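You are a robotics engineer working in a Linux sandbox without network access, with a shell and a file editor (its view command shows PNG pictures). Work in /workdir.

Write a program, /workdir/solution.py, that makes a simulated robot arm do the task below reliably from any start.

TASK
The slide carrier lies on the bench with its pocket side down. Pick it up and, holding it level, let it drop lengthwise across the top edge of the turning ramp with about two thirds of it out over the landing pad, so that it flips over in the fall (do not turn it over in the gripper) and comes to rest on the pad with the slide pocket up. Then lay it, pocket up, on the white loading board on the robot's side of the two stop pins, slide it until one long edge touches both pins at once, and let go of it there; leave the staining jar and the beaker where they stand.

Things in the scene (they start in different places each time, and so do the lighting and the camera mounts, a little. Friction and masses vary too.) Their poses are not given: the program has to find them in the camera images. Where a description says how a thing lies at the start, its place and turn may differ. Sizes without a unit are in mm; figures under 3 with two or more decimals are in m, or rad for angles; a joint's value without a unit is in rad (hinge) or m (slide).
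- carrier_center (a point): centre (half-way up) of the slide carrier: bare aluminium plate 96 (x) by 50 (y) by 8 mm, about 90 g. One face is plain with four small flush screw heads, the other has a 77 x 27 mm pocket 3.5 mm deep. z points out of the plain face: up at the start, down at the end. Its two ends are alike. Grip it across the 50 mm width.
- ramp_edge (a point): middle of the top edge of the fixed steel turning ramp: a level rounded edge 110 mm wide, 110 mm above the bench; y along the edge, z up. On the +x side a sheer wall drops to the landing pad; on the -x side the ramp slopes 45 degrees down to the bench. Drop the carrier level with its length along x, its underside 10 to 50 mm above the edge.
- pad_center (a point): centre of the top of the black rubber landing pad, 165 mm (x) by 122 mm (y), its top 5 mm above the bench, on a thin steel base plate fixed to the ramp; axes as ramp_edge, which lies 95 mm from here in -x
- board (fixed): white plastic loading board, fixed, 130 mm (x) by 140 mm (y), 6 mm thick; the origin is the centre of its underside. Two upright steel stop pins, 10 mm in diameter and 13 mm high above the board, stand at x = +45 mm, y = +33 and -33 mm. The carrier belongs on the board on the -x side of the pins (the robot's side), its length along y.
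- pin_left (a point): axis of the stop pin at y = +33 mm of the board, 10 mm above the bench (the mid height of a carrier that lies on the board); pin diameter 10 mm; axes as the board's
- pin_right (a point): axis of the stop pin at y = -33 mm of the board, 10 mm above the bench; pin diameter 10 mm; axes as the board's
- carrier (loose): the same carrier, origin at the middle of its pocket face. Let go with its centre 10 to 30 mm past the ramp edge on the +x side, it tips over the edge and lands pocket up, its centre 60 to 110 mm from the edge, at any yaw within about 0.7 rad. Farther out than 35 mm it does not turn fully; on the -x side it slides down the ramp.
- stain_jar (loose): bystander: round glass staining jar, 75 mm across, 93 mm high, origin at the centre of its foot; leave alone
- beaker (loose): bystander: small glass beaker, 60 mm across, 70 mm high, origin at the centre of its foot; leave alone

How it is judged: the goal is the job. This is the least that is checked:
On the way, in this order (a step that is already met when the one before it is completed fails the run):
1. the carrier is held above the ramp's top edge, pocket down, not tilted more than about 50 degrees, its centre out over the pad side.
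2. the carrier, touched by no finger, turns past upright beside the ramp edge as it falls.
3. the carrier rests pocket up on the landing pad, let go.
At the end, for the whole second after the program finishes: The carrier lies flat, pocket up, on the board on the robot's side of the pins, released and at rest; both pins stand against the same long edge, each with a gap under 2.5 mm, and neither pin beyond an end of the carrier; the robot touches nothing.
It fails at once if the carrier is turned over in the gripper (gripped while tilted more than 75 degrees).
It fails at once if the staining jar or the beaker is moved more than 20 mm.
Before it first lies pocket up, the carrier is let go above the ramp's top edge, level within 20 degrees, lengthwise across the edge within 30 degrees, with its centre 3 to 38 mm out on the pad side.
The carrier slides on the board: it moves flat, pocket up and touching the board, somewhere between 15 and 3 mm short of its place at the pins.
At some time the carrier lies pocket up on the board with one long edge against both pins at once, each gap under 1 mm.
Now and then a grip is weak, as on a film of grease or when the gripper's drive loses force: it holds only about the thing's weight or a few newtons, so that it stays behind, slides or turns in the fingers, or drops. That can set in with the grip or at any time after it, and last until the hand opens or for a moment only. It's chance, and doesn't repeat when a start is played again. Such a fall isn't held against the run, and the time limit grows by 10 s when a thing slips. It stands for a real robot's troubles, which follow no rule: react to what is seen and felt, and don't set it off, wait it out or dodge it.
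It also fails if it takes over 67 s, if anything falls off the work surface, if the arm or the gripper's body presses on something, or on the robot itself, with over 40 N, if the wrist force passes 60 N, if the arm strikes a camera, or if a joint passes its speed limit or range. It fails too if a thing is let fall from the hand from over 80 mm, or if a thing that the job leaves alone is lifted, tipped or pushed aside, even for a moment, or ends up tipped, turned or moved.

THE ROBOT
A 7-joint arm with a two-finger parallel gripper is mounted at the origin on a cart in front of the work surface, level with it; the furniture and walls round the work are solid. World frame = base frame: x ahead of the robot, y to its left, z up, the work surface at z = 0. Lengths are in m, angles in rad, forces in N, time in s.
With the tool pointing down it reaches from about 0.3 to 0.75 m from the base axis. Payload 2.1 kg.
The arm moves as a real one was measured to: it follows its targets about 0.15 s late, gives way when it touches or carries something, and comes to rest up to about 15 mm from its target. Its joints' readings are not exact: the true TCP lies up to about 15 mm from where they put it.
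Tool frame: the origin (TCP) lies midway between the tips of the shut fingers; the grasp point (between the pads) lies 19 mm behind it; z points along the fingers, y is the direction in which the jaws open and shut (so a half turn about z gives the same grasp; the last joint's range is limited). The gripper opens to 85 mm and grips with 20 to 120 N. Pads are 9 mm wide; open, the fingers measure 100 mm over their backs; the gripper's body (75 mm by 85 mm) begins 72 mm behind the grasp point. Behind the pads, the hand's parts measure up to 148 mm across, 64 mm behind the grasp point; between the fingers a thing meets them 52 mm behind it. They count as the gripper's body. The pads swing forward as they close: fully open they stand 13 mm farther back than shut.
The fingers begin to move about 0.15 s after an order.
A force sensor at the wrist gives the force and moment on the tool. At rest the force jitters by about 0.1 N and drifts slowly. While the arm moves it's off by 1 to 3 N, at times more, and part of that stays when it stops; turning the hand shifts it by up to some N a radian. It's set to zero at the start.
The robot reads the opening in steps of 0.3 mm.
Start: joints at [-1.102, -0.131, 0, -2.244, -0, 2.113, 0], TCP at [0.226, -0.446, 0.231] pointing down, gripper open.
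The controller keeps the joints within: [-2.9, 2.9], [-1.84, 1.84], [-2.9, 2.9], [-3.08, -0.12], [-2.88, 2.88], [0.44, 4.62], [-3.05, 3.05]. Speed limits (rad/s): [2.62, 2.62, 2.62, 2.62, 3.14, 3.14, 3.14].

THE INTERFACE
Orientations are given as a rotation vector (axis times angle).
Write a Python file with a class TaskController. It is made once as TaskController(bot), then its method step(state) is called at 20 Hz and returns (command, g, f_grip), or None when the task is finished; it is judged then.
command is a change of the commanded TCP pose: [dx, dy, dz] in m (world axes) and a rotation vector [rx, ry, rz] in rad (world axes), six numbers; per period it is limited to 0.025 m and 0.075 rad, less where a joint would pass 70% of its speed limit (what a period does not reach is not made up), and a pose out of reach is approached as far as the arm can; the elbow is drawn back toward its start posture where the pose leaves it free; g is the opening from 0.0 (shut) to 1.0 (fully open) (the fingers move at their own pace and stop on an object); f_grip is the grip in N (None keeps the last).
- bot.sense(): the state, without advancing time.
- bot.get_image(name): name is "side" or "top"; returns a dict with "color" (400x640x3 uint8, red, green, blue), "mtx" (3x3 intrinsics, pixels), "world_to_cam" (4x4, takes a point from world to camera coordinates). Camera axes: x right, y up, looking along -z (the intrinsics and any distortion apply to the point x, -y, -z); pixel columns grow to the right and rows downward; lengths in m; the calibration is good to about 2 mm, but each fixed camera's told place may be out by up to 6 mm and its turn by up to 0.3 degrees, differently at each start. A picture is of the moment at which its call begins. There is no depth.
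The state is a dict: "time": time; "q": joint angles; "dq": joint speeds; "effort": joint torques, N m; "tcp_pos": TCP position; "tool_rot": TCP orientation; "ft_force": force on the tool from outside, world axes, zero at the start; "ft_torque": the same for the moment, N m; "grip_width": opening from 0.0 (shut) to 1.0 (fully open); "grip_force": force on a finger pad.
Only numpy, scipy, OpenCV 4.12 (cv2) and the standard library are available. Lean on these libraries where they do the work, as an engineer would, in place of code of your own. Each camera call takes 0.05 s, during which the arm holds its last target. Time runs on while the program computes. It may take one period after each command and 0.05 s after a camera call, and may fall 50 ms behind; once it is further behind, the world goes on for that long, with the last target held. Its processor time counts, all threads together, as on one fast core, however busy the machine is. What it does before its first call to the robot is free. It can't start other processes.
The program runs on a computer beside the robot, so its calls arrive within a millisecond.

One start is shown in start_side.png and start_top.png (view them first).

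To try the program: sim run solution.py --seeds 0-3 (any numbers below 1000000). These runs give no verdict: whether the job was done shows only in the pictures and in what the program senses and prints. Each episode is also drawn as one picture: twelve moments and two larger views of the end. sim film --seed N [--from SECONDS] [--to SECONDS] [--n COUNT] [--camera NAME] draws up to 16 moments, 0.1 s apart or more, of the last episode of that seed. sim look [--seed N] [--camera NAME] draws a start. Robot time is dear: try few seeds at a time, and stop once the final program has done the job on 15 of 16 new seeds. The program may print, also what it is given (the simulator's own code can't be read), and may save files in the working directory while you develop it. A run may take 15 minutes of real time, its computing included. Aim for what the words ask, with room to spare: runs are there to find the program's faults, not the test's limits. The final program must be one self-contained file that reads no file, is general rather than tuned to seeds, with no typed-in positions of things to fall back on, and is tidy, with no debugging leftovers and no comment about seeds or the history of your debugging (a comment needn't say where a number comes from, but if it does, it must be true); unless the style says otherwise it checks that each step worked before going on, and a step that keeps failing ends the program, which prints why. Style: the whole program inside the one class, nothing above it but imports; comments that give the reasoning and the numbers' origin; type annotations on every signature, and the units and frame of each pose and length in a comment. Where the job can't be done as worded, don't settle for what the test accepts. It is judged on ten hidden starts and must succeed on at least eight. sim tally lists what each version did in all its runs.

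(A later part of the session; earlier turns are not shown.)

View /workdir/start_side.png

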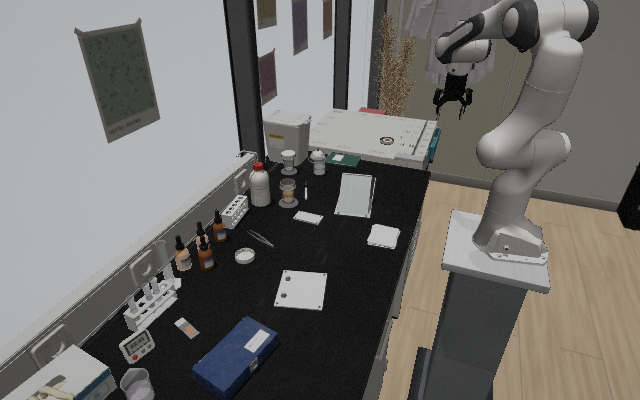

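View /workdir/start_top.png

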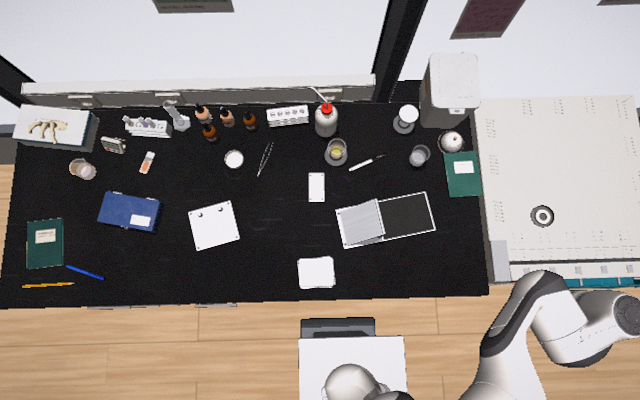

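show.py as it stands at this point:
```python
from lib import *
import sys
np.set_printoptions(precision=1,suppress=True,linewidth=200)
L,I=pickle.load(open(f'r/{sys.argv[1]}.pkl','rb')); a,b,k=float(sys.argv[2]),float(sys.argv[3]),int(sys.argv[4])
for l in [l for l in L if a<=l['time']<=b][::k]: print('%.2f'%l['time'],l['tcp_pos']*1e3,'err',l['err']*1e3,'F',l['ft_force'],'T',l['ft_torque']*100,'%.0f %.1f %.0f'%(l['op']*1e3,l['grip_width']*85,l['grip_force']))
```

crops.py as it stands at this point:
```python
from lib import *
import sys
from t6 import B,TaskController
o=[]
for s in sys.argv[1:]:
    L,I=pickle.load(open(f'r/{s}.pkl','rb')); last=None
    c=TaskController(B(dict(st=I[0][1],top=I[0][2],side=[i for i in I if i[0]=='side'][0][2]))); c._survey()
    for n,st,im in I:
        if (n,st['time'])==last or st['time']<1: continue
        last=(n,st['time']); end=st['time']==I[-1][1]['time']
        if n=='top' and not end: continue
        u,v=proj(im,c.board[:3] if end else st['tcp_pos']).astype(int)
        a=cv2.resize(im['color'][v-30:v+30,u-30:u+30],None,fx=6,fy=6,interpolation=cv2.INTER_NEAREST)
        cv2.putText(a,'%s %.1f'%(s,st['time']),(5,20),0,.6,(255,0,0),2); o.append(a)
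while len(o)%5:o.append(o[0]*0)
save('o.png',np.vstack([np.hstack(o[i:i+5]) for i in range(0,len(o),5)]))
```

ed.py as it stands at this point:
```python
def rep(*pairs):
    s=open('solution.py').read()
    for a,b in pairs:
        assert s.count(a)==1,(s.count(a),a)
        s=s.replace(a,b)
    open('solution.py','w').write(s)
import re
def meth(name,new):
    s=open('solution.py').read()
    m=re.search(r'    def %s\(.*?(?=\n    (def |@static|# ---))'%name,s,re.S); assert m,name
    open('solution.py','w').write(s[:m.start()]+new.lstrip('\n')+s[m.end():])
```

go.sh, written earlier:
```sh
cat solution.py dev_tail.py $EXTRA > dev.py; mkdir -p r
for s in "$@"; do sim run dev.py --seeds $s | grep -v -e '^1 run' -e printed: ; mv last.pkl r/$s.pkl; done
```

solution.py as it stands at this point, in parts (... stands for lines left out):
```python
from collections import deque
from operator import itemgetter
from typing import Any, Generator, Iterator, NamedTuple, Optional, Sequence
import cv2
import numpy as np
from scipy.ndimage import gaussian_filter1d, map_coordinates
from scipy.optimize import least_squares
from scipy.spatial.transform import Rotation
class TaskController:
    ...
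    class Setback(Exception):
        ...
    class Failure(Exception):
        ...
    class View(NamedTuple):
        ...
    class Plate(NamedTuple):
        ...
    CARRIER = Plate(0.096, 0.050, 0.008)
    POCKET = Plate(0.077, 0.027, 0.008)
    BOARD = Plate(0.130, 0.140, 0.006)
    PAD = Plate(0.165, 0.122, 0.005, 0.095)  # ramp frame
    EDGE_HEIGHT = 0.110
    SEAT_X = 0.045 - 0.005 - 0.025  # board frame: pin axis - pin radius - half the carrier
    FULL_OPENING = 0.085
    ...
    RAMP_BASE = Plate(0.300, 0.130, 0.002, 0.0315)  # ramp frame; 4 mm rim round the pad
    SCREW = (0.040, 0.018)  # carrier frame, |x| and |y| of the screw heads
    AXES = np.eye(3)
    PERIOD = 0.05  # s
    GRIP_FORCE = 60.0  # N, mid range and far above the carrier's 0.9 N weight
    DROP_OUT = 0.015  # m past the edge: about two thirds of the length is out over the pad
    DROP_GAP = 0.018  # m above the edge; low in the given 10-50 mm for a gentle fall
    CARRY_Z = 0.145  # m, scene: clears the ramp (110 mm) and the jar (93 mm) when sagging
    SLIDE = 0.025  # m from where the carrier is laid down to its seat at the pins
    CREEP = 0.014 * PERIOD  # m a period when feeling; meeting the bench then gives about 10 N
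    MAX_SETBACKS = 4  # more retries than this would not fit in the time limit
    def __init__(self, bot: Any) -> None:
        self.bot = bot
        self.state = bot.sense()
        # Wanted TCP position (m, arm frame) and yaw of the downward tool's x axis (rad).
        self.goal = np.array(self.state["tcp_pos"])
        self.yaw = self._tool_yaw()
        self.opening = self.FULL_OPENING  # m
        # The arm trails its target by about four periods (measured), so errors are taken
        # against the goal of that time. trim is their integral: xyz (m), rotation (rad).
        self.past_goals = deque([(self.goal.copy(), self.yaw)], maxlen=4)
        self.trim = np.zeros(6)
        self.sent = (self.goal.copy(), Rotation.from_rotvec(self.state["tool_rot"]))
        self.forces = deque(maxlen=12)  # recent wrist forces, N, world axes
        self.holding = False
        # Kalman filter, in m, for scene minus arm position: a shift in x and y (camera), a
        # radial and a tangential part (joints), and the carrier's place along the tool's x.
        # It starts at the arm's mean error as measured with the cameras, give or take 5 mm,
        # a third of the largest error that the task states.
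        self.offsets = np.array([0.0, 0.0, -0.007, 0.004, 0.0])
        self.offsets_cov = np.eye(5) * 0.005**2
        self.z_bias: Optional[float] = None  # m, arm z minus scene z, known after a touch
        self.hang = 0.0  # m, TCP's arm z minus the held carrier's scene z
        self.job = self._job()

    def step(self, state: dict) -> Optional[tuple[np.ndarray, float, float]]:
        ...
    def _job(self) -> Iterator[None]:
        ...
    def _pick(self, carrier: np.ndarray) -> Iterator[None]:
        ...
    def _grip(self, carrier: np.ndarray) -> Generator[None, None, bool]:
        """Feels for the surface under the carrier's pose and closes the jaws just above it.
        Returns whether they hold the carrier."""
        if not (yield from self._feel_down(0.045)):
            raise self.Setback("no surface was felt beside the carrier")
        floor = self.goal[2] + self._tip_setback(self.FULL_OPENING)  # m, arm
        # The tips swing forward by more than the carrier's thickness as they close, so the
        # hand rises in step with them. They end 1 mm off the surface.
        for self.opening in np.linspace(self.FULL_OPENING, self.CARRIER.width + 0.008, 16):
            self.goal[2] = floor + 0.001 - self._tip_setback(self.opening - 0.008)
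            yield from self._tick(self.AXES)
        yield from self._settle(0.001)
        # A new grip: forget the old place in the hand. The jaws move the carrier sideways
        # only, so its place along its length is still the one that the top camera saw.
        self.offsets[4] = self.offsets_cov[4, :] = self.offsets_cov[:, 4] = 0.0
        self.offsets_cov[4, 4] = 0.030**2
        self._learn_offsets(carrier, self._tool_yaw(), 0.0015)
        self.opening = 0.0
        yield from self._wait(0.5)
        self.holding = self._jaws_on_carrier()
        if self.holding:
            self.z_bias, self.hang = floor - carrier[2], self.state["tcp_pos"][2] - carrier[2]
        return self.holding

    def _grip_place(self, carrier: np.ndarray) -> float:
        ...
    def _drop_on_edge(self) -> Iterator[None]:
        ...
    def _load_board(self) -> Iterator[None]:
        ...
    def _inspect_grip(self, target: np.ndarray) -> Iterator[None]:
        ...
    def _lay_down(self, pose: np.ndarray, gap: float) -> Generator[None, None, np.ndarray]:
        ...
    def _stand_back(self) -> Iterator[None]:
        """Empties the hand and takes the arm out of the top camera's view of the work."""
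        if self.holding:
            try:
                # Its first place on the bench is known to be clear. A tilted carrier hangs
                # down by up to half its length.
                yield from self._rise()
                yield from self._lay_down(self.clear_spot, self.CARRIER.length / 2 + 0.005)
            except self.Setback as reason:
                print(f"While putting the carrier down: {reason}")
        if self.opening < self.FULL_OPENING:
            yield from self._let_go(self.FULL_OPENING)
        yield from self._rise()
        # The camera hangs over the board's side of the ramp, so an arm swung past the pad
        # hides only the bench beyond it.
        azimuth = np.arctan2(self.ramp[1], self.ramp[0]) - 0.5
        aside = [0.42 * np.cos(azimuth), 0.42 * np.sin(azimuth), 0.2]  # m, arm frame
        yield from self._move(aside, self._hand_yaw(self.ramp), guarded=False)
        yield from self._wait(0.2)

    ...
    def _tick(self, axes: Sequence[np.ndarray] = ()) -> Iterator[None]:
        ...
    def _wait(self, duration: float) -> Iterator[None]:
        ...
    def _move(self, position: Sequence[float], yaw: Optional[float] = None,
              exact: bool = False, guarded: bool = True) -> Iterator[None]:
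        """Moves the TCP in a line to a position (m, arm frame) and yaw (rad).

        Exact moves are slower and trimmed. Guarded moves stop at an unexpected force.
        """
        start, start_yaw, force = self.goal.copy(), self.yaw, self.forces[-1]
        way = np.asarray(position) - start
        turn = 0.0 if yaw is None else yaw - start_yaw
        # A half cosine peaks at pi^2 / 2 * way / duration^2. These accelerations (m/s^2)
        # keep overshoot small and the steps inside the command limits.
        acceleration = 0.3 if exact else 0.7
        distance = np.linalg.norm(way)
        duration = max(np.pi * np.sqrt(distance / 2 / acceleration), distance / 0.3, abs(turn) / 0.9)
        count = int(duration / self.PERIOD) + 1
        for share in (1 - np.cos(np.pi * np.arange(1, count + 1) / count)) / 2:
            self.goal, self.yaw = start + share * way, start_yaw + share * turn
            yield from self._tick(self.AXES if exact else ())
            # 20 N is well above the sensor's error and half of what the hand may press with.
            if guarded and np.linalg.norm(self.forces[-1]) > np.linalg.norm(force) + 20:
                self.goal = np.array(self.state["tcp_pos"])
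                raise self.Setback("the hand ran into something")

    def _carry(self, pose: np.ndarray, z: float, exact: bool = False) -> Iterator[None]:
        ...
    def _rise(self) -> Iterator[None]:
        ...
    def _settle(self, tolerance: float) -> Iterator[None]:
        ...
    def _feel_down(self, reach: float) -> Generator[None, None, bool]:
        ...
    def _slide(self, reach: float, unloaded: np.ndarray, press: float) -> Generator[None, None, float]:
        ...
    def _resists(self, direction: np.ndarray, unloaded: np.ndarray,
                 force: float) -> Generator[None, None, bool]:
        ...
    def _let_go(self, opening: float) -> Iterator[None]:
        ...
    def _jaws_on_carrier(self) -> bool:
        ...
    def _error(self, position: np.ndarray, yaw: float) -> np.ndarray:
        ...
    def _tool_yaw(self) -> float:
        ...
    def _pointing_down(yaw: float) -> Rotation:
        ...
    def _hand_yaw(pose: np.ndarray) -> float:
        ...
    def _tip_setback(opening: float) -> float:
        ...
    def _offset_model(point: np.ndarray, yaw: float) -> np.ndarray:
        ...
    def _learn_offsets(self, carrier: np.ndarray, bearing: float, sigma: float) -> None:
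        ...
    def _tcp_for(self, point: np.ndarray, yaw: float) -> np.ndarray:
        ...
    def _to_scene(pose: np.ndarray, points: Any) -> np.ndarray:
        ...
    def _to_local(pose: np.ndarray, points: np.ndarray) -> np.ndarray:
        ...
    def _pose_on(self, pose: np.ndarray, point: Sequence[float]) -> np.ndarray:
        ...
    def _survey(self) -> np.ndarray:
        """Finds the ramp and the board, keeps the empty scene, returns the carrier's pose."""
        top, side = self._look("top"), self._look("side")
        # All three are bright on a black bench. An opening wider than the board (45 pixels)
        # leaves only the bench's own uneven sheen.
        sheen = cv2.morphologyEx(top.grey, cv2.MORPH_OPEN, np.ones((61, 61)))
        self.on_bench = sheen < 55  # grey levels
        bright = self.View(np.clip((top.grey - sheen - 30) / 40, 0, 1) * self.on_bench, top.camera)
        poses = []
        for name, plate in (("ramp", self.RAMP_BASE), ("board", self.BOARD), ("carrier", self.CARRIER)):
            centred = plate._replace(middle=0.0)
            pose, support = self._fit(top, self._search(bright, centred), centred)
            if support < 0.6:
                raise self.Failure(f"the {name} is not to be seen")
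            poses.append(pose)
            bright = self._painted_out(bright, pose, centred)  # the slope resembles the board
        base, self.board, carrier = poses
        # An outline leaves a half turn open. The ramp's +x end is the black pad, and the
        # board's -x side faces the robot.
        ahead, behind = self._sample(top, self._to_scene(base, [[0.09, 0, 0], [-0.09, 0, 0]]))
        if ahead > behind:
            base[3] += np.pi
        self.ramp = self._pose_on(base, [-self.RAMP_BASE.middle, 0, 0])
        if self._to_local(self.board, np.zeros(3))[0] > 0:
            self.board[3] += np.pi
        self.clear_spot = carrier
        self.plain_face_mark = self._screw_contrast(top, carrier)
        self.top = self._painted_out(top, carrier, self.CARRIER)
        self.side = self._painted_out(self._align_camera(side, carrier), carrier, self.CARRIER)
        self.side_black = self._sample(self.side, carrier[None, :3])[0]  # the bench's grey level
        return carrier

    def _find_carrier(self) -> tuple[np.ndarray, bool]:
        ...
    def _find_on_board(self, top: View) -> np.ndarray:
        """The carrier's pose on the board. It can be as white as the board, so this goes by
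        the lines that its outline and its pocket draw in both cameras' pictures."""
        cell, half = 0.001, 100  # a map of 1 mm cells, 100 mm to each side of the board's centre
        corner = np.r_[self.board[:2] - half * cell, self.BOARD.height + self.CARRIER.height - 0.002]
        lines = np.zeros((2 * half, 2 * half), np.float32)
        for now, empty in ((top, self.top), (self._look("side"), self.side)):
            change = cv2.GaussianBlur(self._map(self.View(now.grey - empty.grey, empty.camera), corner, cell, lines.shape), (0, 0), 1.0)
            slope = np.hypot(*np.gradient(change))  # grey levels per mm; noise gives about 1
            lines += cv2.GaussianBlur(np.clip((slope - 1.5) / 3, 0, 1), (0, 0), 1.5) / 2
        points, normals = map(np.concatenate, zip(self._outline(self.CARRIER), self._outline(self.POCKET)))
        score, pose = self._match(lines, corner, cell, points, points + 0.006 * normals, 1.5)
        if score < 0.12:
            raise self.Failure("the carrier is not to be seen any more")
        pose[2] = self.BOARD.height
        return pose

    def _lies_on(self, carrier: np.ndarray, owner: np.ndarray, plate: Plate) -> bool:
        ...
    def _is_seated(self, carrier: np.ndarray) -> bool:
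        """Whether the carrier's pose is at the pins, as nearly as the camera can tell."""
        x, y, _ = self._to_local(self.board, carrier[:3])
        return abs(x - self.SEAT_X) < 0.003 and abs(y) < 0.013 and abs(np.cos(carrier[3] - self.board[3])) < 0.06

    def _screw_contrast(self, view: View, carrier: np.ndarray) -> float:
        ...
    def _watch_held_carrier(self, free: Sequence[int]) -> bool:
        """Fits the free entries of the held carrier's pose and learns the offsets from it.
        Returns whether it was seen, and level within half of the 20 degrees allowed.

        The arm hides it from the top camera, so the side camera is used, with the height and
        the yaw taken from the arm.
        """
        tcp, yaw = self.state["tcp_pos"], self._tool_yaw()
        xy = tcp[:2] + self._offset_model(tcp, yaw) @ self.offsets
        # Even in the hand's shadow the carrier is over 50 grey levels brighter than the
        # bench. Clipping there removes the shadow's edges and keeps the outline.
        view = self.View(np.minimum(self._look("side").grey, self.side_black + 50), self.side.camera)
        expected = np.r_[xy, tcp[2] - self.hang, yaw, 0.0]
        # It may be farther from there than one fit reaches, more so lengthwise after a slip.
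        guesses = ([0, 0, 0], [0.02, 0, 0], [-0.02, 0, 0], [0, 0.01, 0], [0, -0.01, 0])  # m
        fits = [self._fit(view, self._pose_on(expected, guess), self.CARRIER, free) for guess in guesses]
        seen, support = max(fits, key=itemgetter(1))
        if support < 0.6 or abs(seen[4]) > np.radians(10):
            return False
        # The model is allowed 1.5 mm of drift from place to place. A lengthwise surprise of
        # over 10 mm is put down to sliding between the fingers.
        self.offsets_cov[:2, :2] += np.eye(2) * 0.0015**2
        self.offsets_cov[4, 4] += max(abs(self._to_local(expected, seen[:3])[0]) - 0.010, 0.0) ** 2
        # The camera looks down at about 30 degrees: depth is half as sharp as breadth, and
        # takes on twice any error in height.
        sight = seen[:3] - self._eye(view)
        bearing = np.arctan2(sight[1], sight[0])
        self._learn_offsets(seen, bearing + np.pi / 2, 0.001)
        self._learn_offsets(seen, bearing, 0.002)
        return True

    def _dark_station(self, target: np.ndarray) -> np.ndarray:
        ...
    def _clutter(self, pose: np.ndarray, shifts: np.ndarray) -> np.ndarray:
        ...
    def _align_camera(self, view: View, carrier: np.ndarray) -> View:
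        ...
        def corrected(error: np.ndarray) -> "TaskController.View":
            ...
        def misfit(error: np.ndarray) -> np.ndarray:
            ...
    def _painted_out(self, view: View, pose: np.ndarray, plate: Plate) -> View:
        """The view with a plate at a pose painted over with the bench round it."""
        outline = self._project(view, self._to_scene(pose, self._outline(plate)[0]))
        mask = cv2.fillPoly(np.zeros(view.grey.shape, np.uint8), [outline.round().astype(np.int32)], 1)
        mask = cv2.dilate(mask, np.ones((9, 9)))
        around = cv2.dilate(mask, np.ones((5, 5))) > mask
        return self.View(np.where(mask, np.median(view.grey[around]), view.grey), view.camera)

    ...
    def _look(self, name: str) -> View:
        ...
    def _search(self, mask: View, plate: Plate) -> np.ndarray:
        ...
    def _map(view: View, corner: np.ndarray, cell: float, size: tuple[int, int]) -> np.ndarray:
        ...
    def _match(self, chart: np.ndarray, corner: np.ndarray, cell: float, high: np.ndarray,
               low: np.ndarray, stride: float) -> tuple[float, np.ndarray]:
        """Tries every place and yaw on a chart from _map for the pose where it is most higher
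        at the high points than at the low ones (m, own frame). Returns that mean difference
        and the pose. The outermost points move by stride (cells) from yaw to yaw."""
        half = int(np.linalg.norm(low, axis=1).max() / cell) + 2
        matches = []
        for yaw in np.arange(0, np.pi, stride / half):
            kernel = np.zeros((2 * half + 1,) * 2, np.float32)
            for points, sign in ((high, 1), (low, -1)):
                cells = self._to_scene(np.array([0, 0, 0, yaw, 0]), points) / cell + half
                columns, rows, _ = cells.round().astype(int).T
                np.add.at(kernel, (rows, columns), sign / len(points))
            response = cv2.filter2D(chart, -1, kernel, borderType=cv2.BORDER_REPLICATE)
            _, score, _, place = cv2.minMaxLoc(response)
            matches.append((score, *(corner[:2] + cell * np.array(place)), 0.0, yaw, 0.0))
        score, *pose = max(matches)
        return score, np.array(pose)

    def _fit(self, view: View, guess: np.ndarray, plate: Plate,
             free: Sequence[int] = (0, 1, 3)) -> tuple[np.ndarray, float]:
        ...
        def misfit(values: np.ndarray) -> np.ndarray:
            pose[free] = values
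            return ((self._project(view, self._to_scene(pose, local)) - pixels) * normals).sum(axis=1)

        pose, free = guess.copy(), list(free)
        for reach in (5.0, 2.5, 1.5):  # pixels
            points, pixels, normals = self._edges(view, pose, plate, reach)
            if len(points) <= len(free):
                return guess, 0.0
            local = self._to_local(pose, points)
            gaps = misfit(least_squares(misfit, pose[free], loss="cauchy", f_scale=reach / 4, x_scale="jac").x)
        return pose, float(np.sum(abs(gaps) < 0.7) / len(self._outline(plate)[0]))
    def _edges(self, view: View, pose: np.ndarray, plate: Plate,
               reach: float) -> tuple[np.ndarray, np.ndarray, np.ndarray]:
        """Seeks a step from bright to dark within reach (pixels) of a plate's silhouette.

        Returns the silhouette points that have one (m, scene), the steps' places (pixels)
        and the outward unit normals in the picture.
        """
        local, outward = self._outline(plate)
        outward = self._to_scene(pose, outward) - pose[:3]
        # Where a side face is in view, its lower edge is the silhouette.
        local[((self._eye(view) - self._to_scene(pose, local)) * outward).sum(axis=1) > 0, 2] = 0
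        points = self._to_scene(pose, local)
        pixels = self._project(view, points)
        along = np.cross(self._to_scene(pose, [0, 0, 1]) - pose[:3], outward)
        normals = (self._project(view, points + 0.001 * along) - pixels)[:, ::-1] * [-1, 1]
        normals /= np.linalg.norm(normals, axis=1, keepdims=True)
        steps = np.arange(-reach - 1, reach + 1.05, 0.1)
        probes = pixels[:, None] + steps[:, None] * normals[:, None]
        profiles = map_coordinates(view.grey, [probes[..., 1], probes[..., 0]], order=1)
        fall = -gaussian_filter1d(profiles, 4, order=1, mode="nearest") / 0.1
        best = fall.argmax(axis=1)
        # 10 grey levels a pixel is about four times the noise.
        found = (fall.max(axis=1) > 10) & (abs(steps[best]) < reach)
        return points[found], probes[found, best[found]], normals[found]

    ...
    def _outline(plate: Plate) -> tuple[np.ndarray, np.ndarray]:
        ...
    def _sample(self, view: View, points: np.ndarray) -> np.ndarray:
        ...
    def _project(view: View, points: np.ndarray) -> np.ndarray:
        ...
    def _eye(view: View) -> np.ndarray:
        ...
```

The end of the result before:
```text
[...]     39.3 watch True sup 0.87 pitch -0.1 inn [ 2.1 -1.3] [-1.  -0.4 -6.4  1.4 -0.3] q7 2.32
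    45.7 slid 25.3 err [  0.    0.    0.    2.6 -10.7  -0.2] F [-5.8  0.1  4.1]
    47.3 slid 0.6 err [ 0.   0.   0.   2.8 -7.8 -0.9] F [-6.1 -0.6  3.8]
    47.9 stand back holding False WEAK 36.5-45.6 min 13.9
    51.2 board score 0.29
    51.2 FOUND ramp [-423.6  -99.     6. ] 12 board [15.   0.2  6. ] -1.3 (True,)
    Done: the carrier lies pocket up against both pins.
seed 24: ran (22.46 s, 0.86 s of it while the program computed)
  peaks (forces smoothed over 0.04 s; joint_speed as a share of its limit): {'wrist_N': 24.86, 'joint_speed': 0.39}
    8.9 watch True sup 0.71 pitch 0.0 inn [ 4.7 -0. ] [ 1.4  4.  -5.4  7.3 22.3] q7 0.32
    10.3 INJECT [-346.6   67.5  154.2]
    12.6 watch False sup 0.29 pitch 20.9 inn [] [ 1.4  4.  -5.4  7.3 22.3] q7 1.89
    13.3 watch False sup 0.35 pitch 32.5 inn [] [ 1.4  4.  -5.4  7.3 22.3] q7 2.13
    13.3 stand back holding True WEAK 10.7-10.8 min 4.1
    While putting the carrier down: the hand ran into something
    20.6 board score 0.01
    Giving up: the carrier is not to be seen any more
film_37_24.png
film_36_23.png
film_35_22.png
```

```bash
cd /workdir; python3 show.py 24 15 18 2; python3 crops.py 24; python3 show.py 23 45.4 48.4 3
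```

View /workdir/pics/film_37_24.png

View /workdir/o.png

```text
15.04 [559.5 112.  155.9] err [  7.5  14.   -4.6 -28.2  26.  377.1] F [-1.   1.9 -1. ] T [-1.8  1.2  0.2] 0 46.3 63
15.14 [562.5 121.5 155.8] err [  6.7  12.6  -4.6 -31.6  27.7 361.9] F [ 0.4 -0.8 -0.5] T [-1.2  2.4  0.4] 0 46.3 63
15.24 [565.5 130.2 155.7] err [  5.7  11.2  -4.5 -33.5  30.2 340.7] F [ 0.5 -1.8 -0.2] T [-1.5  2.7  0.2] 0 46.3 63
15.34 [568.3 138.3 155.6] err [  4.6   9.5  -4.4 -34.4  33.  314.2] F [ 1.1 -0.1  0.1] T [-1.8  4.3  1.6] 0 46.3 63
15.44 [571.  145.8 155.4] err [  3.5   7.5  -4.2 -35.1  35.8 283. ] F [ 1.4  0.8 -0.5] T [-0.6  4.4  1.7] 0 46.3 63
15.54 [573.5 152.2 155.3] err [  2.2   5.5  -4.1 -35.5  38.5 248. ] F [0.5 0.3 0.1] T [-1.8  5.3  2.7] 0 46.3 63
15.64 [575.6 157.5 155.1] err [  0.9   3.3  -3.9 -35.6  41.  209.6] F [ 1.2 -0.9 -1.2] T [-1.3  4.9  2.7] 0 46.3 63
15.74 [577.2 161.7 155. ] err [ -0.1   1.   -3.8 -35.   42.2 168.6] F [ 0.8 -0.7 -1.1] T [-1.6  6.3  3.4] 0 46.3 63
15.84 [578.3 164.6 154.9] err [ -1.1  -1.2  -3.7 -34.1  42.8 125.6] F [ 0.5 -0.4 -0.2] T [-1.4  7.   3.6] 0 46.3 63
15.94 [579.  166.3 154.8] err [ -1.8  -2.9  -5.1 -33.3  42.9  90.9] F [ 0.3 -1.1 -0.6] T [-2.2  6.6  3.3] 0 46.3 63
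16.04 [578.9 166.8 154.6] err [ -1.7  -3.4  -9.1 -31.   40.5  68.2] F [ 0.6 -1.5 -1.1] T [-2.2  5.3  2.5] 0 46.3 63
16.14 [577.7 166.  152.9] err [ -0.5  -2.7 -14.2 -24.1  31.8  45. ] F [-0.5 -1.6 -0.1] T [-3.3  5.9  3. ] 0 46.3 63
16.24 [576.6 165.3 148.3] err [  0.7  -2.  -18.5 -16.2  20.6  23.5] F [ 0.3 -1.2  0.5] T [-2.1  3.4  2.8] 0 46.3 63
16.34 [575.7 164.9 140.3] err [  1.5  -1.5 -20.9  -9.2   9.1   6.7] F [ 1.4  0.5 -2. ] T [ 1.9 -0.4  3.2] 0 46.3 63
16.44 [574.1 164.  129.6] err [  3.1  -0.6 -21.5  -2.1  -6.   -4.2] F [ 1.7 -1.2 -0.6] T [ 2.6 -1.   3. ] 0 46.3 63
16.54 [571.9 162.5 118. ] err [  5.3   0.8 -21.5   5.  -22.7  -9.5] F [ 0.3 -2.1 -0.1] T [ 3.1 -4.6  3.5] 0 46.3 63
16.64 [570.9 161.4 106.8] err [  6.4   1.9 -21.2   9.5 -33.4 -11. ] F [ 0.  -0.2 -1.3] T [ 2.1 -2.8  3.8] 0 46.3 63
16.74 [572.5 161.4  96.1] err [  4.7   1.9 -20.2   9.6 -32.8 -11.5] F [-0.8 -1.8 -0.5] T [ 2.  -3.7  3.1] 0 46.3 63
16.84 [575.5 162.2  85.8] err [  1.7   1.1 -17.9   7.5 -26.9 -11.6] F [ 1.3 -2.4 -1. ] T [ 3.2 -5.1  2.7] 0 46.3 63
16.94 [580.8 162.5  83.4] err [ -3.6   0.9 -21.1   5.4 -11.6 -11.8] F [-0.8 -2.4 11.7] T [-1.6 84.3  2.8] 0 46.3 64
17.04 [582.3 162.7  83.1] err [ -5.1   0.6 -23.6   4.8  -4.6 -12. ] F [-1.1 -2.5 18.4] T [-49.   97.6   1.8] 0 46.3 65
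17.14 [584.4 162.9  82.7] err [ -1.1  -0.1   0.2   3.4   4.9 -11.9] F [-1.  -2.8 25.4] T [-74.   90.8  -2.4] 85 46.3 65
17.24 [586.3 163.1  83.5] err [ -3.   -0.3  -0.6   2.7  11.5 -11.7] F [-1.9 -1.6  8.9] T [-14.   99.    2.8] 85 46.3 62
17.34 [585.6 162.9  82.2] err [ -2.3  -0.1   0.7   3.7   9.4 -12. ] F [ 0.1 -1.1 -0.5] T [3.4 3.4 3.9] 85 59.7 0
17.44 [584.9 162.3  80.1] err [ -1.6   0.5   2.8   5.2   6.3 -11.7] F [-0.1 -1.4 -0.2] T [1.6 4.4 3.4] 85 74.7 0
17.54 [584.7 161.9  79.4] err [ -1.4   0.9   3.5   6.4   5.3 -11.5] F [ 0.5 -1.  -0.2] T [3.1 2.7 2.9] 85 84.9 0
17.64 [584.7 161.8  79.4] err [ -1.4   1.    3.5   7.3   5.5 -11.7] F [ 0.3 -0.8 -0.2] T [2.9 2.1 3.4] 85 84.9 0
17.74 [584.7 161.8  79.3] err [ -1.4   1.1   7.    8.1   5.7 -12. ] F [ 0.5 -0.9  0.2] T [4.  1.5 2.6] 85 84.9 0
17.84 [584.7 161.6  79.3] err [ -1.4   1.2  16.6   8.9   5.8 -12.1] F [ 0.5 -0.9  0.1] T [3.3 2.7 2.6] 85 84.9 0
17.94 [585.8 161.8  80.2] err [ -2.5   1.   29.5   8.9   8.1 -12.2] F [ 0.9 -1.3 -0.5] T [1.6 6.6 3.6] 85 84.9 0
45.42 [468.5 261.7  10.2] err [  5.5   0.5  -0.9   3.  -10.5  -0.7] F [-5.1 -1.5  3.1] T [  0.9 132.8  -1.3] 0 49.0 16
45.57 [468.6 261.6  10.2] err [  5.4   0.5  -0.9   2.8 -10.5  -0.3] F [-6.  -1.3  3.1] T [  2.7 156.7  -1.1] 0 49.0 16
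45.72 [468.5 261.7  10.2] err [  0.   -0.   -0.    2.6 -10.7  -0.2] F [-6.  -1.3  3.4] T [  1.8 157.3  -1.1] 54 49.0 16
45.87 [468.7 261.7  10.2] err [ -0.1  -0.   -0.    2.9 -10.5  -0.3] F [ 0.3 -0.2 -0.4] T [  7.6 -13.9  -5.2] 54 53.5 0
46.02 [470.4 260.8  10.9] err [-1.9  0.8 -0.7  2.8 -8.4  2.1] F [-1.7 -1.4 -0.4] T [ 6.6 38.  -4.8] 54 54.1 1
46.17 [470.4 261.   10.9] err [-1.8  0.7 -0.7  3.  -8.2  1.6] F [-1.2 -1.6  0.3] T [-2.3 24.1 -3.7] 54 54.1 1
46.32 [470.3 261.   10.9] err [-0.4  0.8 -0.7  3.3 -8.2  1.5] F [-1.2 -1.5  0.1] T [-5.1 23.  -3.9] 54 54.1 1
46.47 [470.4 260.9  10.9] err [ 1.7  0.9 -0.7  3.4 -8.1  1.4] F [-1.5 -1.1  0.4] T [ 4.5 28.5 -5. ] 54 54.1 1
46.62 [470.5 260.9  10.9] err [ 3.7  1.  -0.7  3.5 -7.9  1.4] F [-2.  -1.1  0.1] T [ 5.6 47.5 -4.6] 54 54.1 1
46.77 [470.6 260.9  10.9] err [ 5.7  1.1 -0.7  3.5 -7.8  1. ] F [-3.  -1.2  0.2] T [ 5.5 73.1 -4.9] 54 54.1 1
46.92 [470.7 261.   10.9] err [ 7.6  1.2 -0.7  3.5 -7.6  0.2] F [-4.5 -1.3  1.2] T [ -1.8 112.8  -4.3] 54 54.1 2
47.07 [470.8 261.   10.9] err [ 9.6  1.2 -0.7  3.4 -7.6 -0.6] F [-5.5 -1.7  2. ] T [ -9.7 150.6  -3.7] 54 54.1 3
47.22 [470.9 261.1  10.9] err [ 9.5  1.2 -0.7  3.  -7.7 -0.8] F [-6.5 -1.8  3. ] T [-17.7 186.9  -3.4] 54 54.1 3
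47.37 [470.9 261.1  10.9] err [-0.  -0.  -0.   2.8 -7.8 -0.9] F [-6.4 -2.   2.9] T [-18.7 185.4  -3.3] 85 54.1 3
47.52 [470.4 261.3  10.6] err [ 0.5 -0.3  0.3  3.3 -7.9 -2.1] F [-0.3 -1.2 -0.1] T [ 2.9 -6.  -3.7] 85 60.0 0
47.67 [471.  261.3  10.8] err [-0.  -0.3  0.1  3.2 -6.1 -2.1] F [-0.1 -1.2  0.2] T [ 2.2 -5.4 -4.2] 85 82.2 0
47.82 [471.1 261.2  10.8] err [-0.2 -0.1  0.1  3.3 -5.8 -1.8] F [-0.3 -1.1 -0. ] T [ 2.2 -7.2 -3.5] 85 84.9 0
47.97 [471.1 261.2  10.7] err [-0.2 -0.1  3.6  3.4 -5.8 -1.9] F [ 0.1 -1.  -0. ] T [ 2.3 -7.4 -3.7] 85 84.9 0
48.12 [471.2 261.3  10.8] err [-0.3 -0.2 20.6  3.3 -5.4 -2. ] F [-0.  -1.4 -0.2] T [ 1.1 -5.1 -3.7] 85 84.9 0
48.27 [475.9 263.7  16.2] err [-5.  -2.7 43.1 -2.2  5.1 -2. ] F [ 0.7 -1.5 -0.1] T [ 0.9 -3.1 -4.2] 85 84.9 0
```

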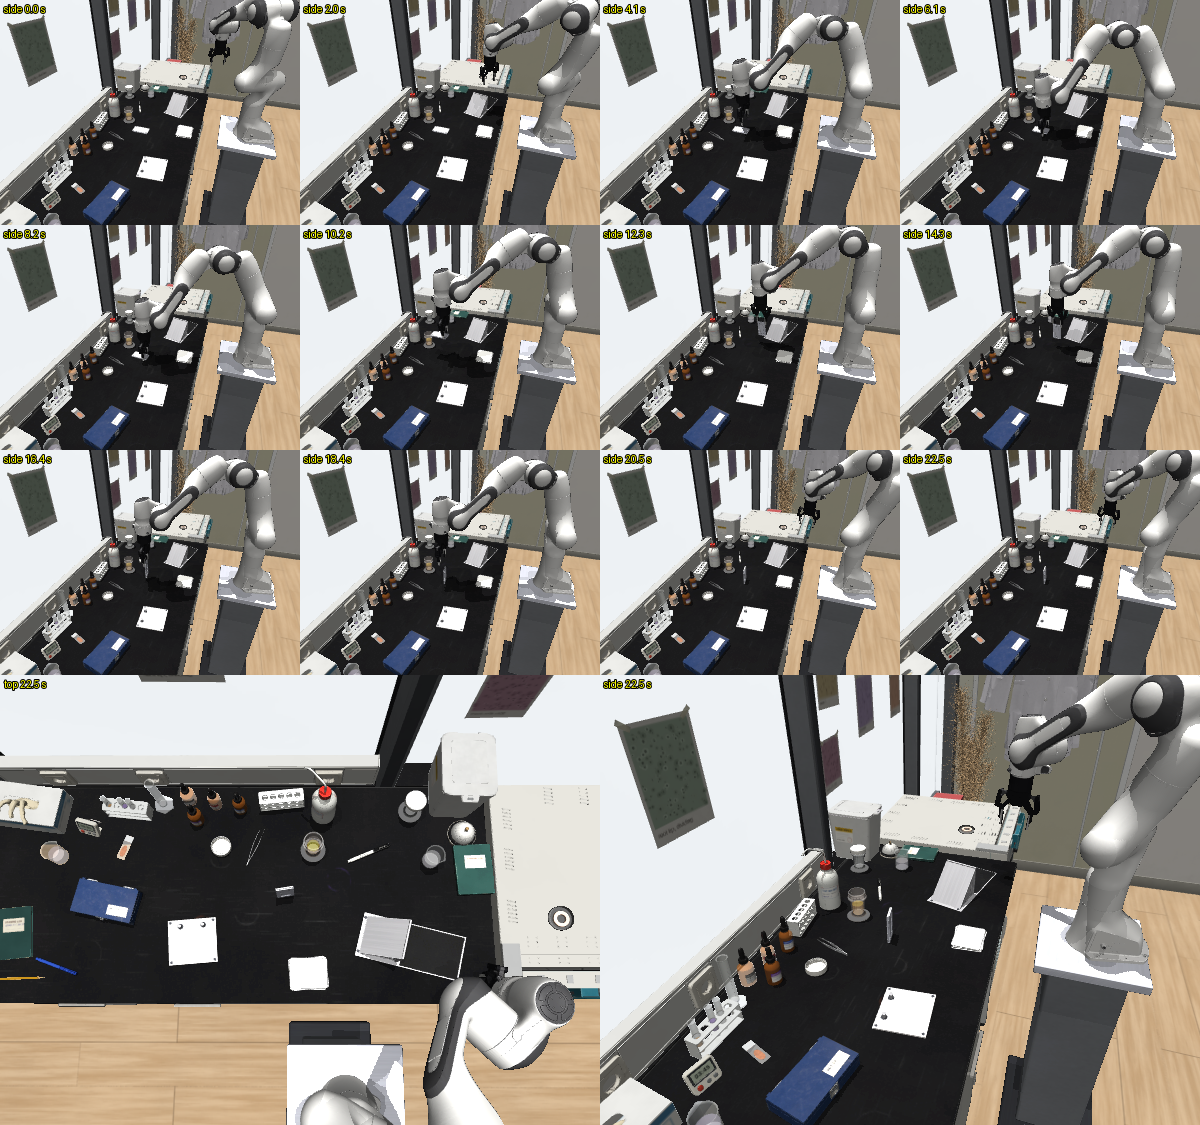

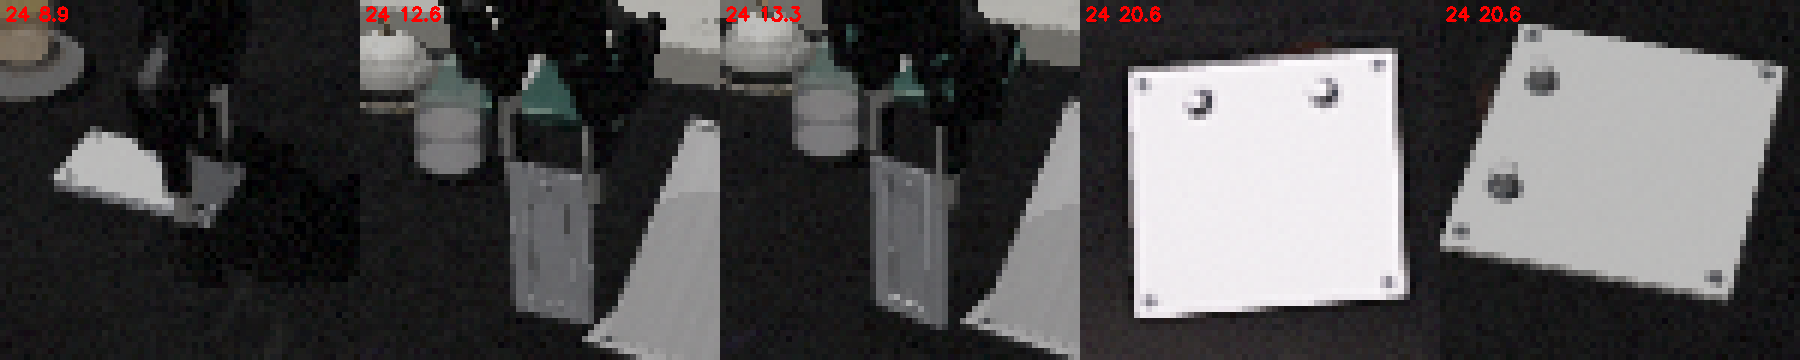

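```bash
cd /workdir; python3 - <<'E'
from ed import *
rep(("""                # down by up to half its length.
                yield from self._rise()
                yield from self._lay_down(self.clear_spot, self.CARRIER.length / 2 + 0.005)
""","""                # down by up to its longer end, and a little more if it has slid.
                overhang = self.CARRIER.length / 2 + abs(self.offsets[4]) + 0.012
                yield from self._rise()
                yield from self._lay_down(self.clear_spot, overhang)
"""),
("""        for self.opening in np.linspace(self.FULL_OPENING, self.CARRIER.width + 0.008, 16):
            self.goal[2] = floor + 0.001 - self._tip_setback(self.opening - 0.008)
""","""        for opening in np.linspace(self.FULL_OPENING, self.CARRIER.width + 0.008, 16):
            self.opening = opening
            self.goal[2] = floor + 0.001 - self._tip_setback(opening - 0.008)
"""),
("hand rises in step with them. They end 1 mm off the surface.","hand rises in step with them, to end with the tips 1 mm off the surface. The last\n        # 8 mm are closed only when the arm has settled."),
("is over 50 grey levels","is about 50 grey levels"),
("is about four times the noise","is well above the noise"),
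("""            change = cv2.GaussianBlur(self._map(self.View(now.grey - empty.grey, empty.camera), corner, cell, lines.shape), (0, 0), 1.0)
            slope = np.hypot(*np.gradient(change))  # grey levels per mm; noise gives about 1
""","""            change = self.View(now.grey - empty.grey, empty.camera)
            chart = cv2.GaussianBlur(self._map(change, corner, cell, lines.shape), (0, 0), 1.0)
            slope = np.hypot(*np.gradient(chart))  # grey levels per mm; under 1.5 counts as noise
"""),
("""        points, normals = map(np.concatenate, zip(self._outline(self.CARRIER), self._outline(self.POCKET)))
""","""        points, normals = np.hstack([self._outline(self.CARRIER), self._outline(self.POCKET)])
"""),
("if score < 0.12:","if score < 0.12:  # measured: about 0.3 to 0.4 with the carrier, up to 0.06 without"),
("""        return abs(x - self.SEAT_X) < 0.003 and abs(y) < 0.013 and abs(np.cos(carrier[3] - self.board[3])) < 0.06
""","""        skew = abs(np.cos(carrier[3] - self.board[3]))  # rad, for small angles
        # At 15 mm along the board's y, a pin would stand at the carrier's very end.
        return abs(x - self.SEAT_X) < 0.003 and abs(y) < 0.012 and skew < 0.06
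"""),
("""        duration = max(np.pi * np.sqrt(distance / 2 / acceleration), distance / 0.3, abs(turn) / 0.9)
""","""        duration = np.pi * np.sqrt(distance / 2 / acceleration)
        duration = max(duration, distance / 0.3, abs(turn) / 0.9)  # mean speeds, m/s and rad/s
"""),
("""        for name, plate in (("ramp", self.RAMP_BASE), ("board", self.BOARD), ("carrier", self.CARRIER)):
""","""        plates = {"ramp": self.RAMP_BASE, "board": self.BOARD, "carrier": self.CARRIER}
        for name, plate in plates.items():
"""),
("""        mask = cv2.fillPoly(np.zeros(view.grey.shape, np.uint8), [outline.round().astype(np.int32)], 1)
""","""        mask = cv2.fillPoly(np.zeros(view.grey.shape, np.uint8), [np.int32(outline.round())], 1)
"""),
("""            gaps = misfit(least_squares(misfit, pose[free], loss="cauchy", f_scale=reach / 4, x_scale="jac").x)
""","""            fit = least_squares(misfit, pose[free], loss="cauchy", f_scale=reach / 4, x_scale="jac")
            gaps = misfit(fit.x)
"""),
("""        self.job = self._job()
""","""        # What _survey finds at the start.
        self.ramp: np.ndarray  # pose
        self.board: np.ndarray  # pose
        self.clear_spot: np.ndarray  # the carrier's first pose
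        self.top: TaskController.View  # the scene without the carrier
        self.side: TaskController.View  # the same, its camera aligned to the scene frame
        self.on_bench: np.ndarray  # the top camera's pixels that show the bench
        self.side_black: float  # the bench's grey level in the side camera
        self.plain_face_mark: float  # contrast of the screw heads in this light
        self.job = self._job()
"""),
("[0]  # the bench's grey level\n","[0]\n"),
("""for the pose where it is most higher
        at the high points than at the low ones (m, own frame). Returns that mean difference
        and the pose. The outermost""","""for the pose where its mean at the
        high points most exceeds that at the low ones (m, own frame). Returns that difference
        and the pose. The outermost"""),
("A half cosine peaks at pi^2 / 2 * way / duration^2. These accelerations (m/s^2)\n        # keep overshoot small and the steps inside the command limits.","A half cosine accelerates at up to pi^2 / 2 * way / duration^2 (m/s^2). These limits\n        # keep overshoot small and the steps inside what a command may ask."),
)
E
awk 'length>100{print FILENAME": "FNR}' solution.py; sed -n 95,330p solution.py
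sed -i 's/=0.0497; s.until=s.state\[.time.\]+.3/=0.0497; s.until=s.state["time"]+.11/; s/else .022/else .010/' i3.py; EXTRA=i3.py bash go.sh 24 | grep -v drawn
```

```text
solution.py: 367
solution.py: 524
solution.py: 569
solution.py: 573
solution.py: 599
solution.py: 606
solution.py: 657
solution.py: 692
    def step(self, state: dict) -> Optional[tuple[np.ndarray, float, float]]:
        """Runs the job for one period and turns its goal into a pose change (m, rad, world)."""
        self.state = state
        self.forces.append(np.array(state["ft_force"]))
        try:
            next(self.job)
        except StopIteration:
            return None
        except self.Failure as reason:
            print(f"Giving up: {reason}")
            return None
        self.past_goals.append((self.goal.copy(), self.yaw))
        position = self.goal + self.trim[:3]
        turn = Rotation.from_rotvec(self.trim[3:]) * self._pointing_down(self.yaw)
        command = np.r_[position - self.sent[0], (turn * self.sent[1].inv()).as_rotvec()]
        self.sent = (position, turn)
        return command, self.opening / self.FULL_OPENING, self.GRIP_FORCE

    # ------------------------------------------------------------------ the job

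    def _job(self) -> Iterator[None]:
        """Acts, stands back, looks, and chooses the next action from how the carrier lies."""
        carrier = self._survey()
        flipped = False
        setbacks = 0
        while True:
            loading, trouble = flipped, ""
            try:
                yield from self._pick(carrier)
                yield from self._load_board() if loading else self._drop_on_edge()
            except self.Setback as reason:
                trouble = str(reason)
            yield from self._stand_back()
            carrier, pocket_up = self._find_carrier()
            # Only a turn over the edge, which ends on the pad's side of it, counts.
            flipped = pocket_up and (loading or self._to_local(self.ramp, carrier[:3])[0] > 0)
            if flipped and not loading:
                if not self._lies_on(carrier, self.ramp, self.PAD):
                    print("The carrier turned over, but its centre came to rest beside the pad.")
                continue
            if flipped and not trouble and self._is_seated(carrier):
                print("Done: the carrier lies pocket up against both pins.")
                return
            trouble = trouble or f"the carrier is not {'at the pins' if flipped else 'pocket up'}"
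            setbacks += 1
            if setbacks > self.MAX_SETBACKS:
                raise self.Failure(trouble)
            print(f"Retrying at {self.state['time']:.1f} s: {trouble}")

    def _pick(self, carrier: np.ndarray) -> Iterator[None]:
        """Grips the carrier, lying at the given pose, across its width and lifts it."""
        yaw = self._hand_yaw(carrier)
        # Fingertip height (m, arm) from which to feel for the surface: clear of the arm's
        # 15 mm error the first time, 10 mm up once that error is known.
        hover = carrier[2] + (0.022 if self.z_bias is None else self.z_bias + 0.010)
        hover -= self._tip_setback(self.FULL_OPENING)
        # Closing on nothing means that a finger came down on top of the carrier: try 12 mm
        # to either side, which is less than the open jaws' 17 mm of play.
        for sidestep in (0.0, 0.012, -0.012):
            spot = self._to_scene(carrier, [self._grip_place(carrier), sidestep, 0.0])
            xy = spot[:2] - self._offset_model(spot, yaw)[:, :4] @ self.offsets[:4]
            if sidestep:
                self.opening = self.FULL_OPENING
                yield from self._move([*self.goal[:2], hover + 0.020])
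            else:
                yield from self._move([*xy, self.CARRY_Z + 0.010], yaw)
            yield from self._move([*xy, hover + 0.012], exact=True)
            yield from self._move([*xy, hover], exact=True)
            yield from self._settle(0.002)
            if (yield from self._grip(carrier)):
                break
        else:
            raise self.Setback("the fingers did not close on the carrier's width")
        # Where the jaws have pushed the carrier shows the hand's sideways offset.
        if self._clutter(carrier, np.zeros((1, 3)))[0] < 0.2:
            self._watch_held_carrier(free=(0, 1))
        yield from self._move([*xy, self.CARRY_Z + self.hang])

    def _grip(self, carrier: np.ndarray) -> Generator[None, None, bool]:
        """Feels for the surface under the carrier's pose and closes the jaws just above it.
        Returns whether they hold the carrier."""
        if not (yield from self._feel_down(0.045)):
            raise self.Setback("no surface was felt beside the carrier")
        floor = self.goal[2] + self._tip_setback(self.FULL_OPENING)  # m, arm
        # The tips swing forward by more than the carrier's thickness as they close, so the
        # hand rises in step with them, to end with the tips 1 mm off the surface. The last
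        # 8 mm are closed only when the arm has settled.
        for opening in np.linspace(self.FULL_OPENING, self.CARRIER.width + 0.008, 16):
            self.opening = opening
            self.goal[2] = floor + 0.001 - self._tip_setback(opening - 0.008)
            yield from self._tick(self.AXES)
        yield from self._settle(0.001)
        # A new grip: forget the old place in the hand. The jaws move the carrier sideways
        # only, so its place along its length is still the one that the top camera saw.
        self.offsets[4] = self.offsets_cov[4, :] = self.offsets_cov[:, 4] = 0.0
        self.offsets_cov[4, 4] = 0.030**2
        self._learn_offsets(carrier, self._tool_yaw(), 0.0015)
        self.opening = 0.0
        yield from self._wait(0.5)
        self.holding = self._jaws_on_carrier()
        if self.holding:
            self.z_bias, self.hang = floor - carrier[2], self.state["tcp_pos"][2] - carrier[2]
        return self.holding

    def _grip_place(self, carrier: np.ndarray) -> float:
        """Where to grip (m, carrier's x): the middle, unless a pin or the wall is in the way."""
        if self._lies_on(carrier, self.board, self.BOARD):
            return float(np.clip(self._to_local(carrier, self.board[:3])[0], -0.030, 0.030))
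        x, y, _ = self._to_local(self.ramp, carrier[:3])
        if x < 0 or abs(y) > 0.130:  # half the wall plus half the hand
            return 0.0
        turn = carrier[3] - self.ramp[3]
        cos, sin = abs(np.cos(turn)), abs(np.sin(turn))
        # Reach toward the wall of the knuckles (148 mm across, taken as 40 mm thick) and of
        # the body (75 by 85 mm), plus 12 mm for the rounded edge and the arm's error.
        needed = max(0.074 * sin + 0.020 * cos, 0.0425 * sin + 0.0375 * cos) + 0.012
        return float(np.copysign(np.clip((needed - x) / max(cos, 0.1), 0, 0.030), np.cos(turn)))

    def _drop_on_edge(self) -> Iterator[None]:
        """Lets the held carrier fall, level and lengthwise, across the ramp's top edge."""
        release = self._pose_on(self.ramp, [self.DROP_OUT, 0, self.EDGE_HEIGHT + self.DROP_GAP])
        yield from self._inspect_grip(release)
        yield from self._carry(release, self.CARRY_Z)
        yield from self._carry(release, release[2], exact=True)
        yield from self._settle(0.001)
        yield from self._let_go(self.FULL_OPENING)

    def _load_board(self) -> Iterator[None]:
        """Lays the held carrier on the board, slides it to the pins and lets go."""
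        start = self._pose_on(self.board, [self.SEAT_X - self.SLIDE, 0, self.BOARD.height])
        start[3] += np.pi / 2
        yield from self._inspect_grip(start)
        unloaded = yield from self._lay_down(start, 0.012)
        travel = yield from self._slide(self.SLIDE + 0.015, unloaded, 3.0)
        if travel < self.SLIDE - 0.010:
            raise self.Setback("the carrier stuck short of the pins")
        # The grip holds the carrier at the hand's own small yaw error, so one pin may still
        # be clear. With 2 mm of play on each side it can swivel, and since the rear finger
        # pushes between the pins, it only stops when both of them bear.
        self.trim[2] += 0.002  # takes off most of the pressure; the arm gives about 1 mm/N
        yield from self._let_go(self.CARRIER.width + 0.004)
        # If the carrier has sunk in the grip, the fingers stand too high to push it.
        push_z = self.BOARD.height + self.hang + 0.001
        if self.goal[2] > push_z + 0.002:
            yield from self._move([*self.goal[:2], push_z], exact=True)
            yield from self._settle(0.001)
        self.goal[2] = min(self.goal[2], push_z)
        yield from self._slide(0.020, unloaded, 0.0)
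        yield from self._let_go(self.FULL_OPENING)

    def _inspect_grip(self, target: np.ndarray) -> Iterator[None]:
        """Checks, near the target pose, how the carrier sits in the hand."""
        # Seen end on, the fingers run along the carrier's long edges and are taken for them.
        # So it is shown at a slant, and once more at a wider one before the grip is doubted.
        yaw = self._hand_yaw(target)
        sight = target[:3] - self._eye(self.side)
        slant = (yaw - np.arctan2(sight[1], sight[0]) + np.pi / 2) % np.pi - np.pi / 2
        for wanted in (-0.5, -0.7):  # rad
            shown = np.r_[target[:3], yaw + wanted - slant, 0.0]
            yield from self._move(self._tcp_for(self._dark_station(shown), shown[3]), shown[3])
            yield from self._settle(0.003)
            if self._watch_held_carrier(free=(0, 1, 4)):
                return
        raise self.Setback("the carrier has turned in the fingers")

    def _lay_down(self, pose: np.ndarray, gap: float) -> Generator[None, None, np.ndarray]:
        """Lowers the held carrier onto a pose, feeling its way over the last gap (m).
        Returns the wrist force (N, world) from before the contact."""
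        yield from self._carry(pose, self.CARRY_Z)
        yield from self._carry(pose, pose[2] + gap, exact=True)
        yield from self._settle(0.002)
        unloaded = np.median(self.forces, axis=0)
        if not (yield from self._feel_down(gap + 0.020)):
            raise self.Setback("no surface was felt under the carrier")
        return unloaded

    def _stand_back(self) -> Iterator[None]:
        """Empties the hand and takes the arm out of the top camera's view of the work."""
        if self.holding:
            try:
                # Its first place on the bench is known to be clear. A tilted carrier hangs
                # down by up to its longer end, and a little more if it has slid.
                overhang = self.CARRIER.length / 2 + abs(self.offsets[4]) + 0.012
                yield from self._rise()
                yield from self._lay_down(self.clear_spot, overhang)
            except self.Setback as reason:
                print(f"While putting the carrier down: {reason}")
        if self.opening < self.FULL_OPENING:
            yield from self._let_go(self.FULL_OPENING)
        yield from self._rise()
        # The camera hangs over the board's side of the ramp, so an arm swung past the pad
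        # hides only the bench beyond it.
        azimuth = np.arctan2(self.ramp[1], self.ramp[0]) - 0.5
        aside = [0.42 * np.cos(azimuth), 0.42 * np.sin(azimuth), 0.2]  # m, arm frame
        yield from self._move(aside, self._hand_yaw(self.ramp), guarded=False)
        yield from self._wait(0.2)

    # ------------------------------------------------------------------ arm and hand

    def _tick(self, axes: Sequence[np.ndarray] = ()) -> Iterator[None]:
        """One period. Joint friction leaves the arm millimetres short, so the error is
        integrated along the given unit axes (world), and with them in orientation."""
        if len(axes):
            error = self._error(*self.past_goals[0])
            self.trim += 0.15 * np.r_[sum(axis * (axis @ error[:3]) for axis in axes), error[3:]]
        yield
        if self.holding and not self._jaws_on_carrier():
            self.holding = False
            raise self.Setback("the carrier slipped out of the fingers")

    def _wait(self, duration: float) -> Iterator[None]:
        """Holds the target for a duration (s)."""
        for _ in range(round(duration / self.PERIOD)):
            yield from self._tick()

    def _move(self, position: Sequence[float], yaw: Optional[float] = None,
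              exact: bool = False, guarded: bool = True) -> Iterator[None]:
        """Moves the TCP in a line to a position (m, arm frame) and yaw (rad).

        Exact moves are slower and trimmed. Guarded moves stop at an unexpected force.
        """
        start, start_yaw, force = self.goal.copy(), self.yaw, self.forces[-1]
        way = np.asarray(position) - start
        turn = 0.0 if yaw is None else yaw - start_yaw
        # A half cosine accelerates at up to pi^2 / 2 * way / duration^2 (m/s^2). These limits
        # keep overshoot small and the steps inside what a command may ask.
        acceleration = 0.3 if exact else 0.7
        distance = np.linalg.norm(way)
        duration = np.pi * np.sqrt(distance / 2 / acceleration)
        duration = max(duration, distance / 0.3, abs(turn) / 0.9)  # mean speeds, m/s and rad/s
        count = int(duration / self.PERIOD) + 1
        for share in (1 - np.cos(np.pi * np.arange(1, count + 1) / count)) / 2:
            self.goal, self.yaw = start + share * way, start_yaw + share * turn
            yield from self._tick(self.AXES if exact else ())
            # 20 N is well above the sensor's error and half of what the hand may press with.
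            if guarded and np.linalg.norm(self.forces[-1]) > np.linalg.norm(force) + 20:
seed 24: ran (65.6 s, 0.55 s of it while the program computed)
  peaks (forces smoothed over 0.04 s; joint_speed as a share of its limit): {'wrist_N': 11.59, 'joint_speed': 0.4}
    6.5 feel True moved -15.1 z -6.3
    8.7 watch True sup 0.85 pitch 0.0 inn [ 5.5 -1.3] [ 1.   5.2 -5.4  8.5 10.9] q7 0.31
    10.3 INJECT [-339.7   81.2  151.6]
    12.4 watch False sup 0.76 pitch 25.8 inn [] [ 1.   5.2 -5.4  8.5 10.9] q7 1.87
    13.2 watch False sup 0.28 pitch 55.3 inn [] [ 1.   5.2 -5.4  8.5 10.9] q7 2.11
    13.2 stand back holding True WEAK 10.6-10.7 min 2.6
    21.1 feel True moved -46.6 z 30.4
    24.9 FOUND ramp [-357.9   82.7    0. ] -76 board [ 138.  -281.7    0. ] 85.1 (False,)
    Retrying at 24.9 s: the carrier has turned in the fingers
    30.4 feel True moved -9.8 z -6.1
    32.6 watch True sup 0.90 pitch 0.0 inn [ 0.6 -0.7] [ 1.2  5.6 -5.4  8.6  1.1] q7 0.28
    36.4 watch True sup 0.88 pitch -1.2 inn [-14.2   1.4] [-4.2  5.3 -9.   9.4 11.2] q7 1.85
    41.1 FOUND ramp [85.8 17.2  5. ] 24 board [ -68.6 -679.8    5. ] 4.7 (True,)
    45.6 feel True moved -11.5 z -2.6
    51.5 watch True sup 0.87 pitch -1.4 inn [ 1.4 -2. ] [-5.5  6.  -7.5  8.5 -0.1] q7 2.63
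    55.0 feel True moved -10.7 z 12.6
    57.6 slid 24.9 err [  0.    0.    0.    3.7 -10.3  -0.4] F [-6.1 -0.1  4.4]
    59.5 slid 1.0 err [ 0.   0.   0.   4.1 -9.4 -1.1] F [-6.4 -2.   4.9]
    63.9 board score 0.32
    63.9 FOUND ramp [-581.9 -124.7    6. ] 17 board [14.9 -2.3  6. ] -1.9 (True,)
    Done: the carrier lies pocket up against both pins.
```

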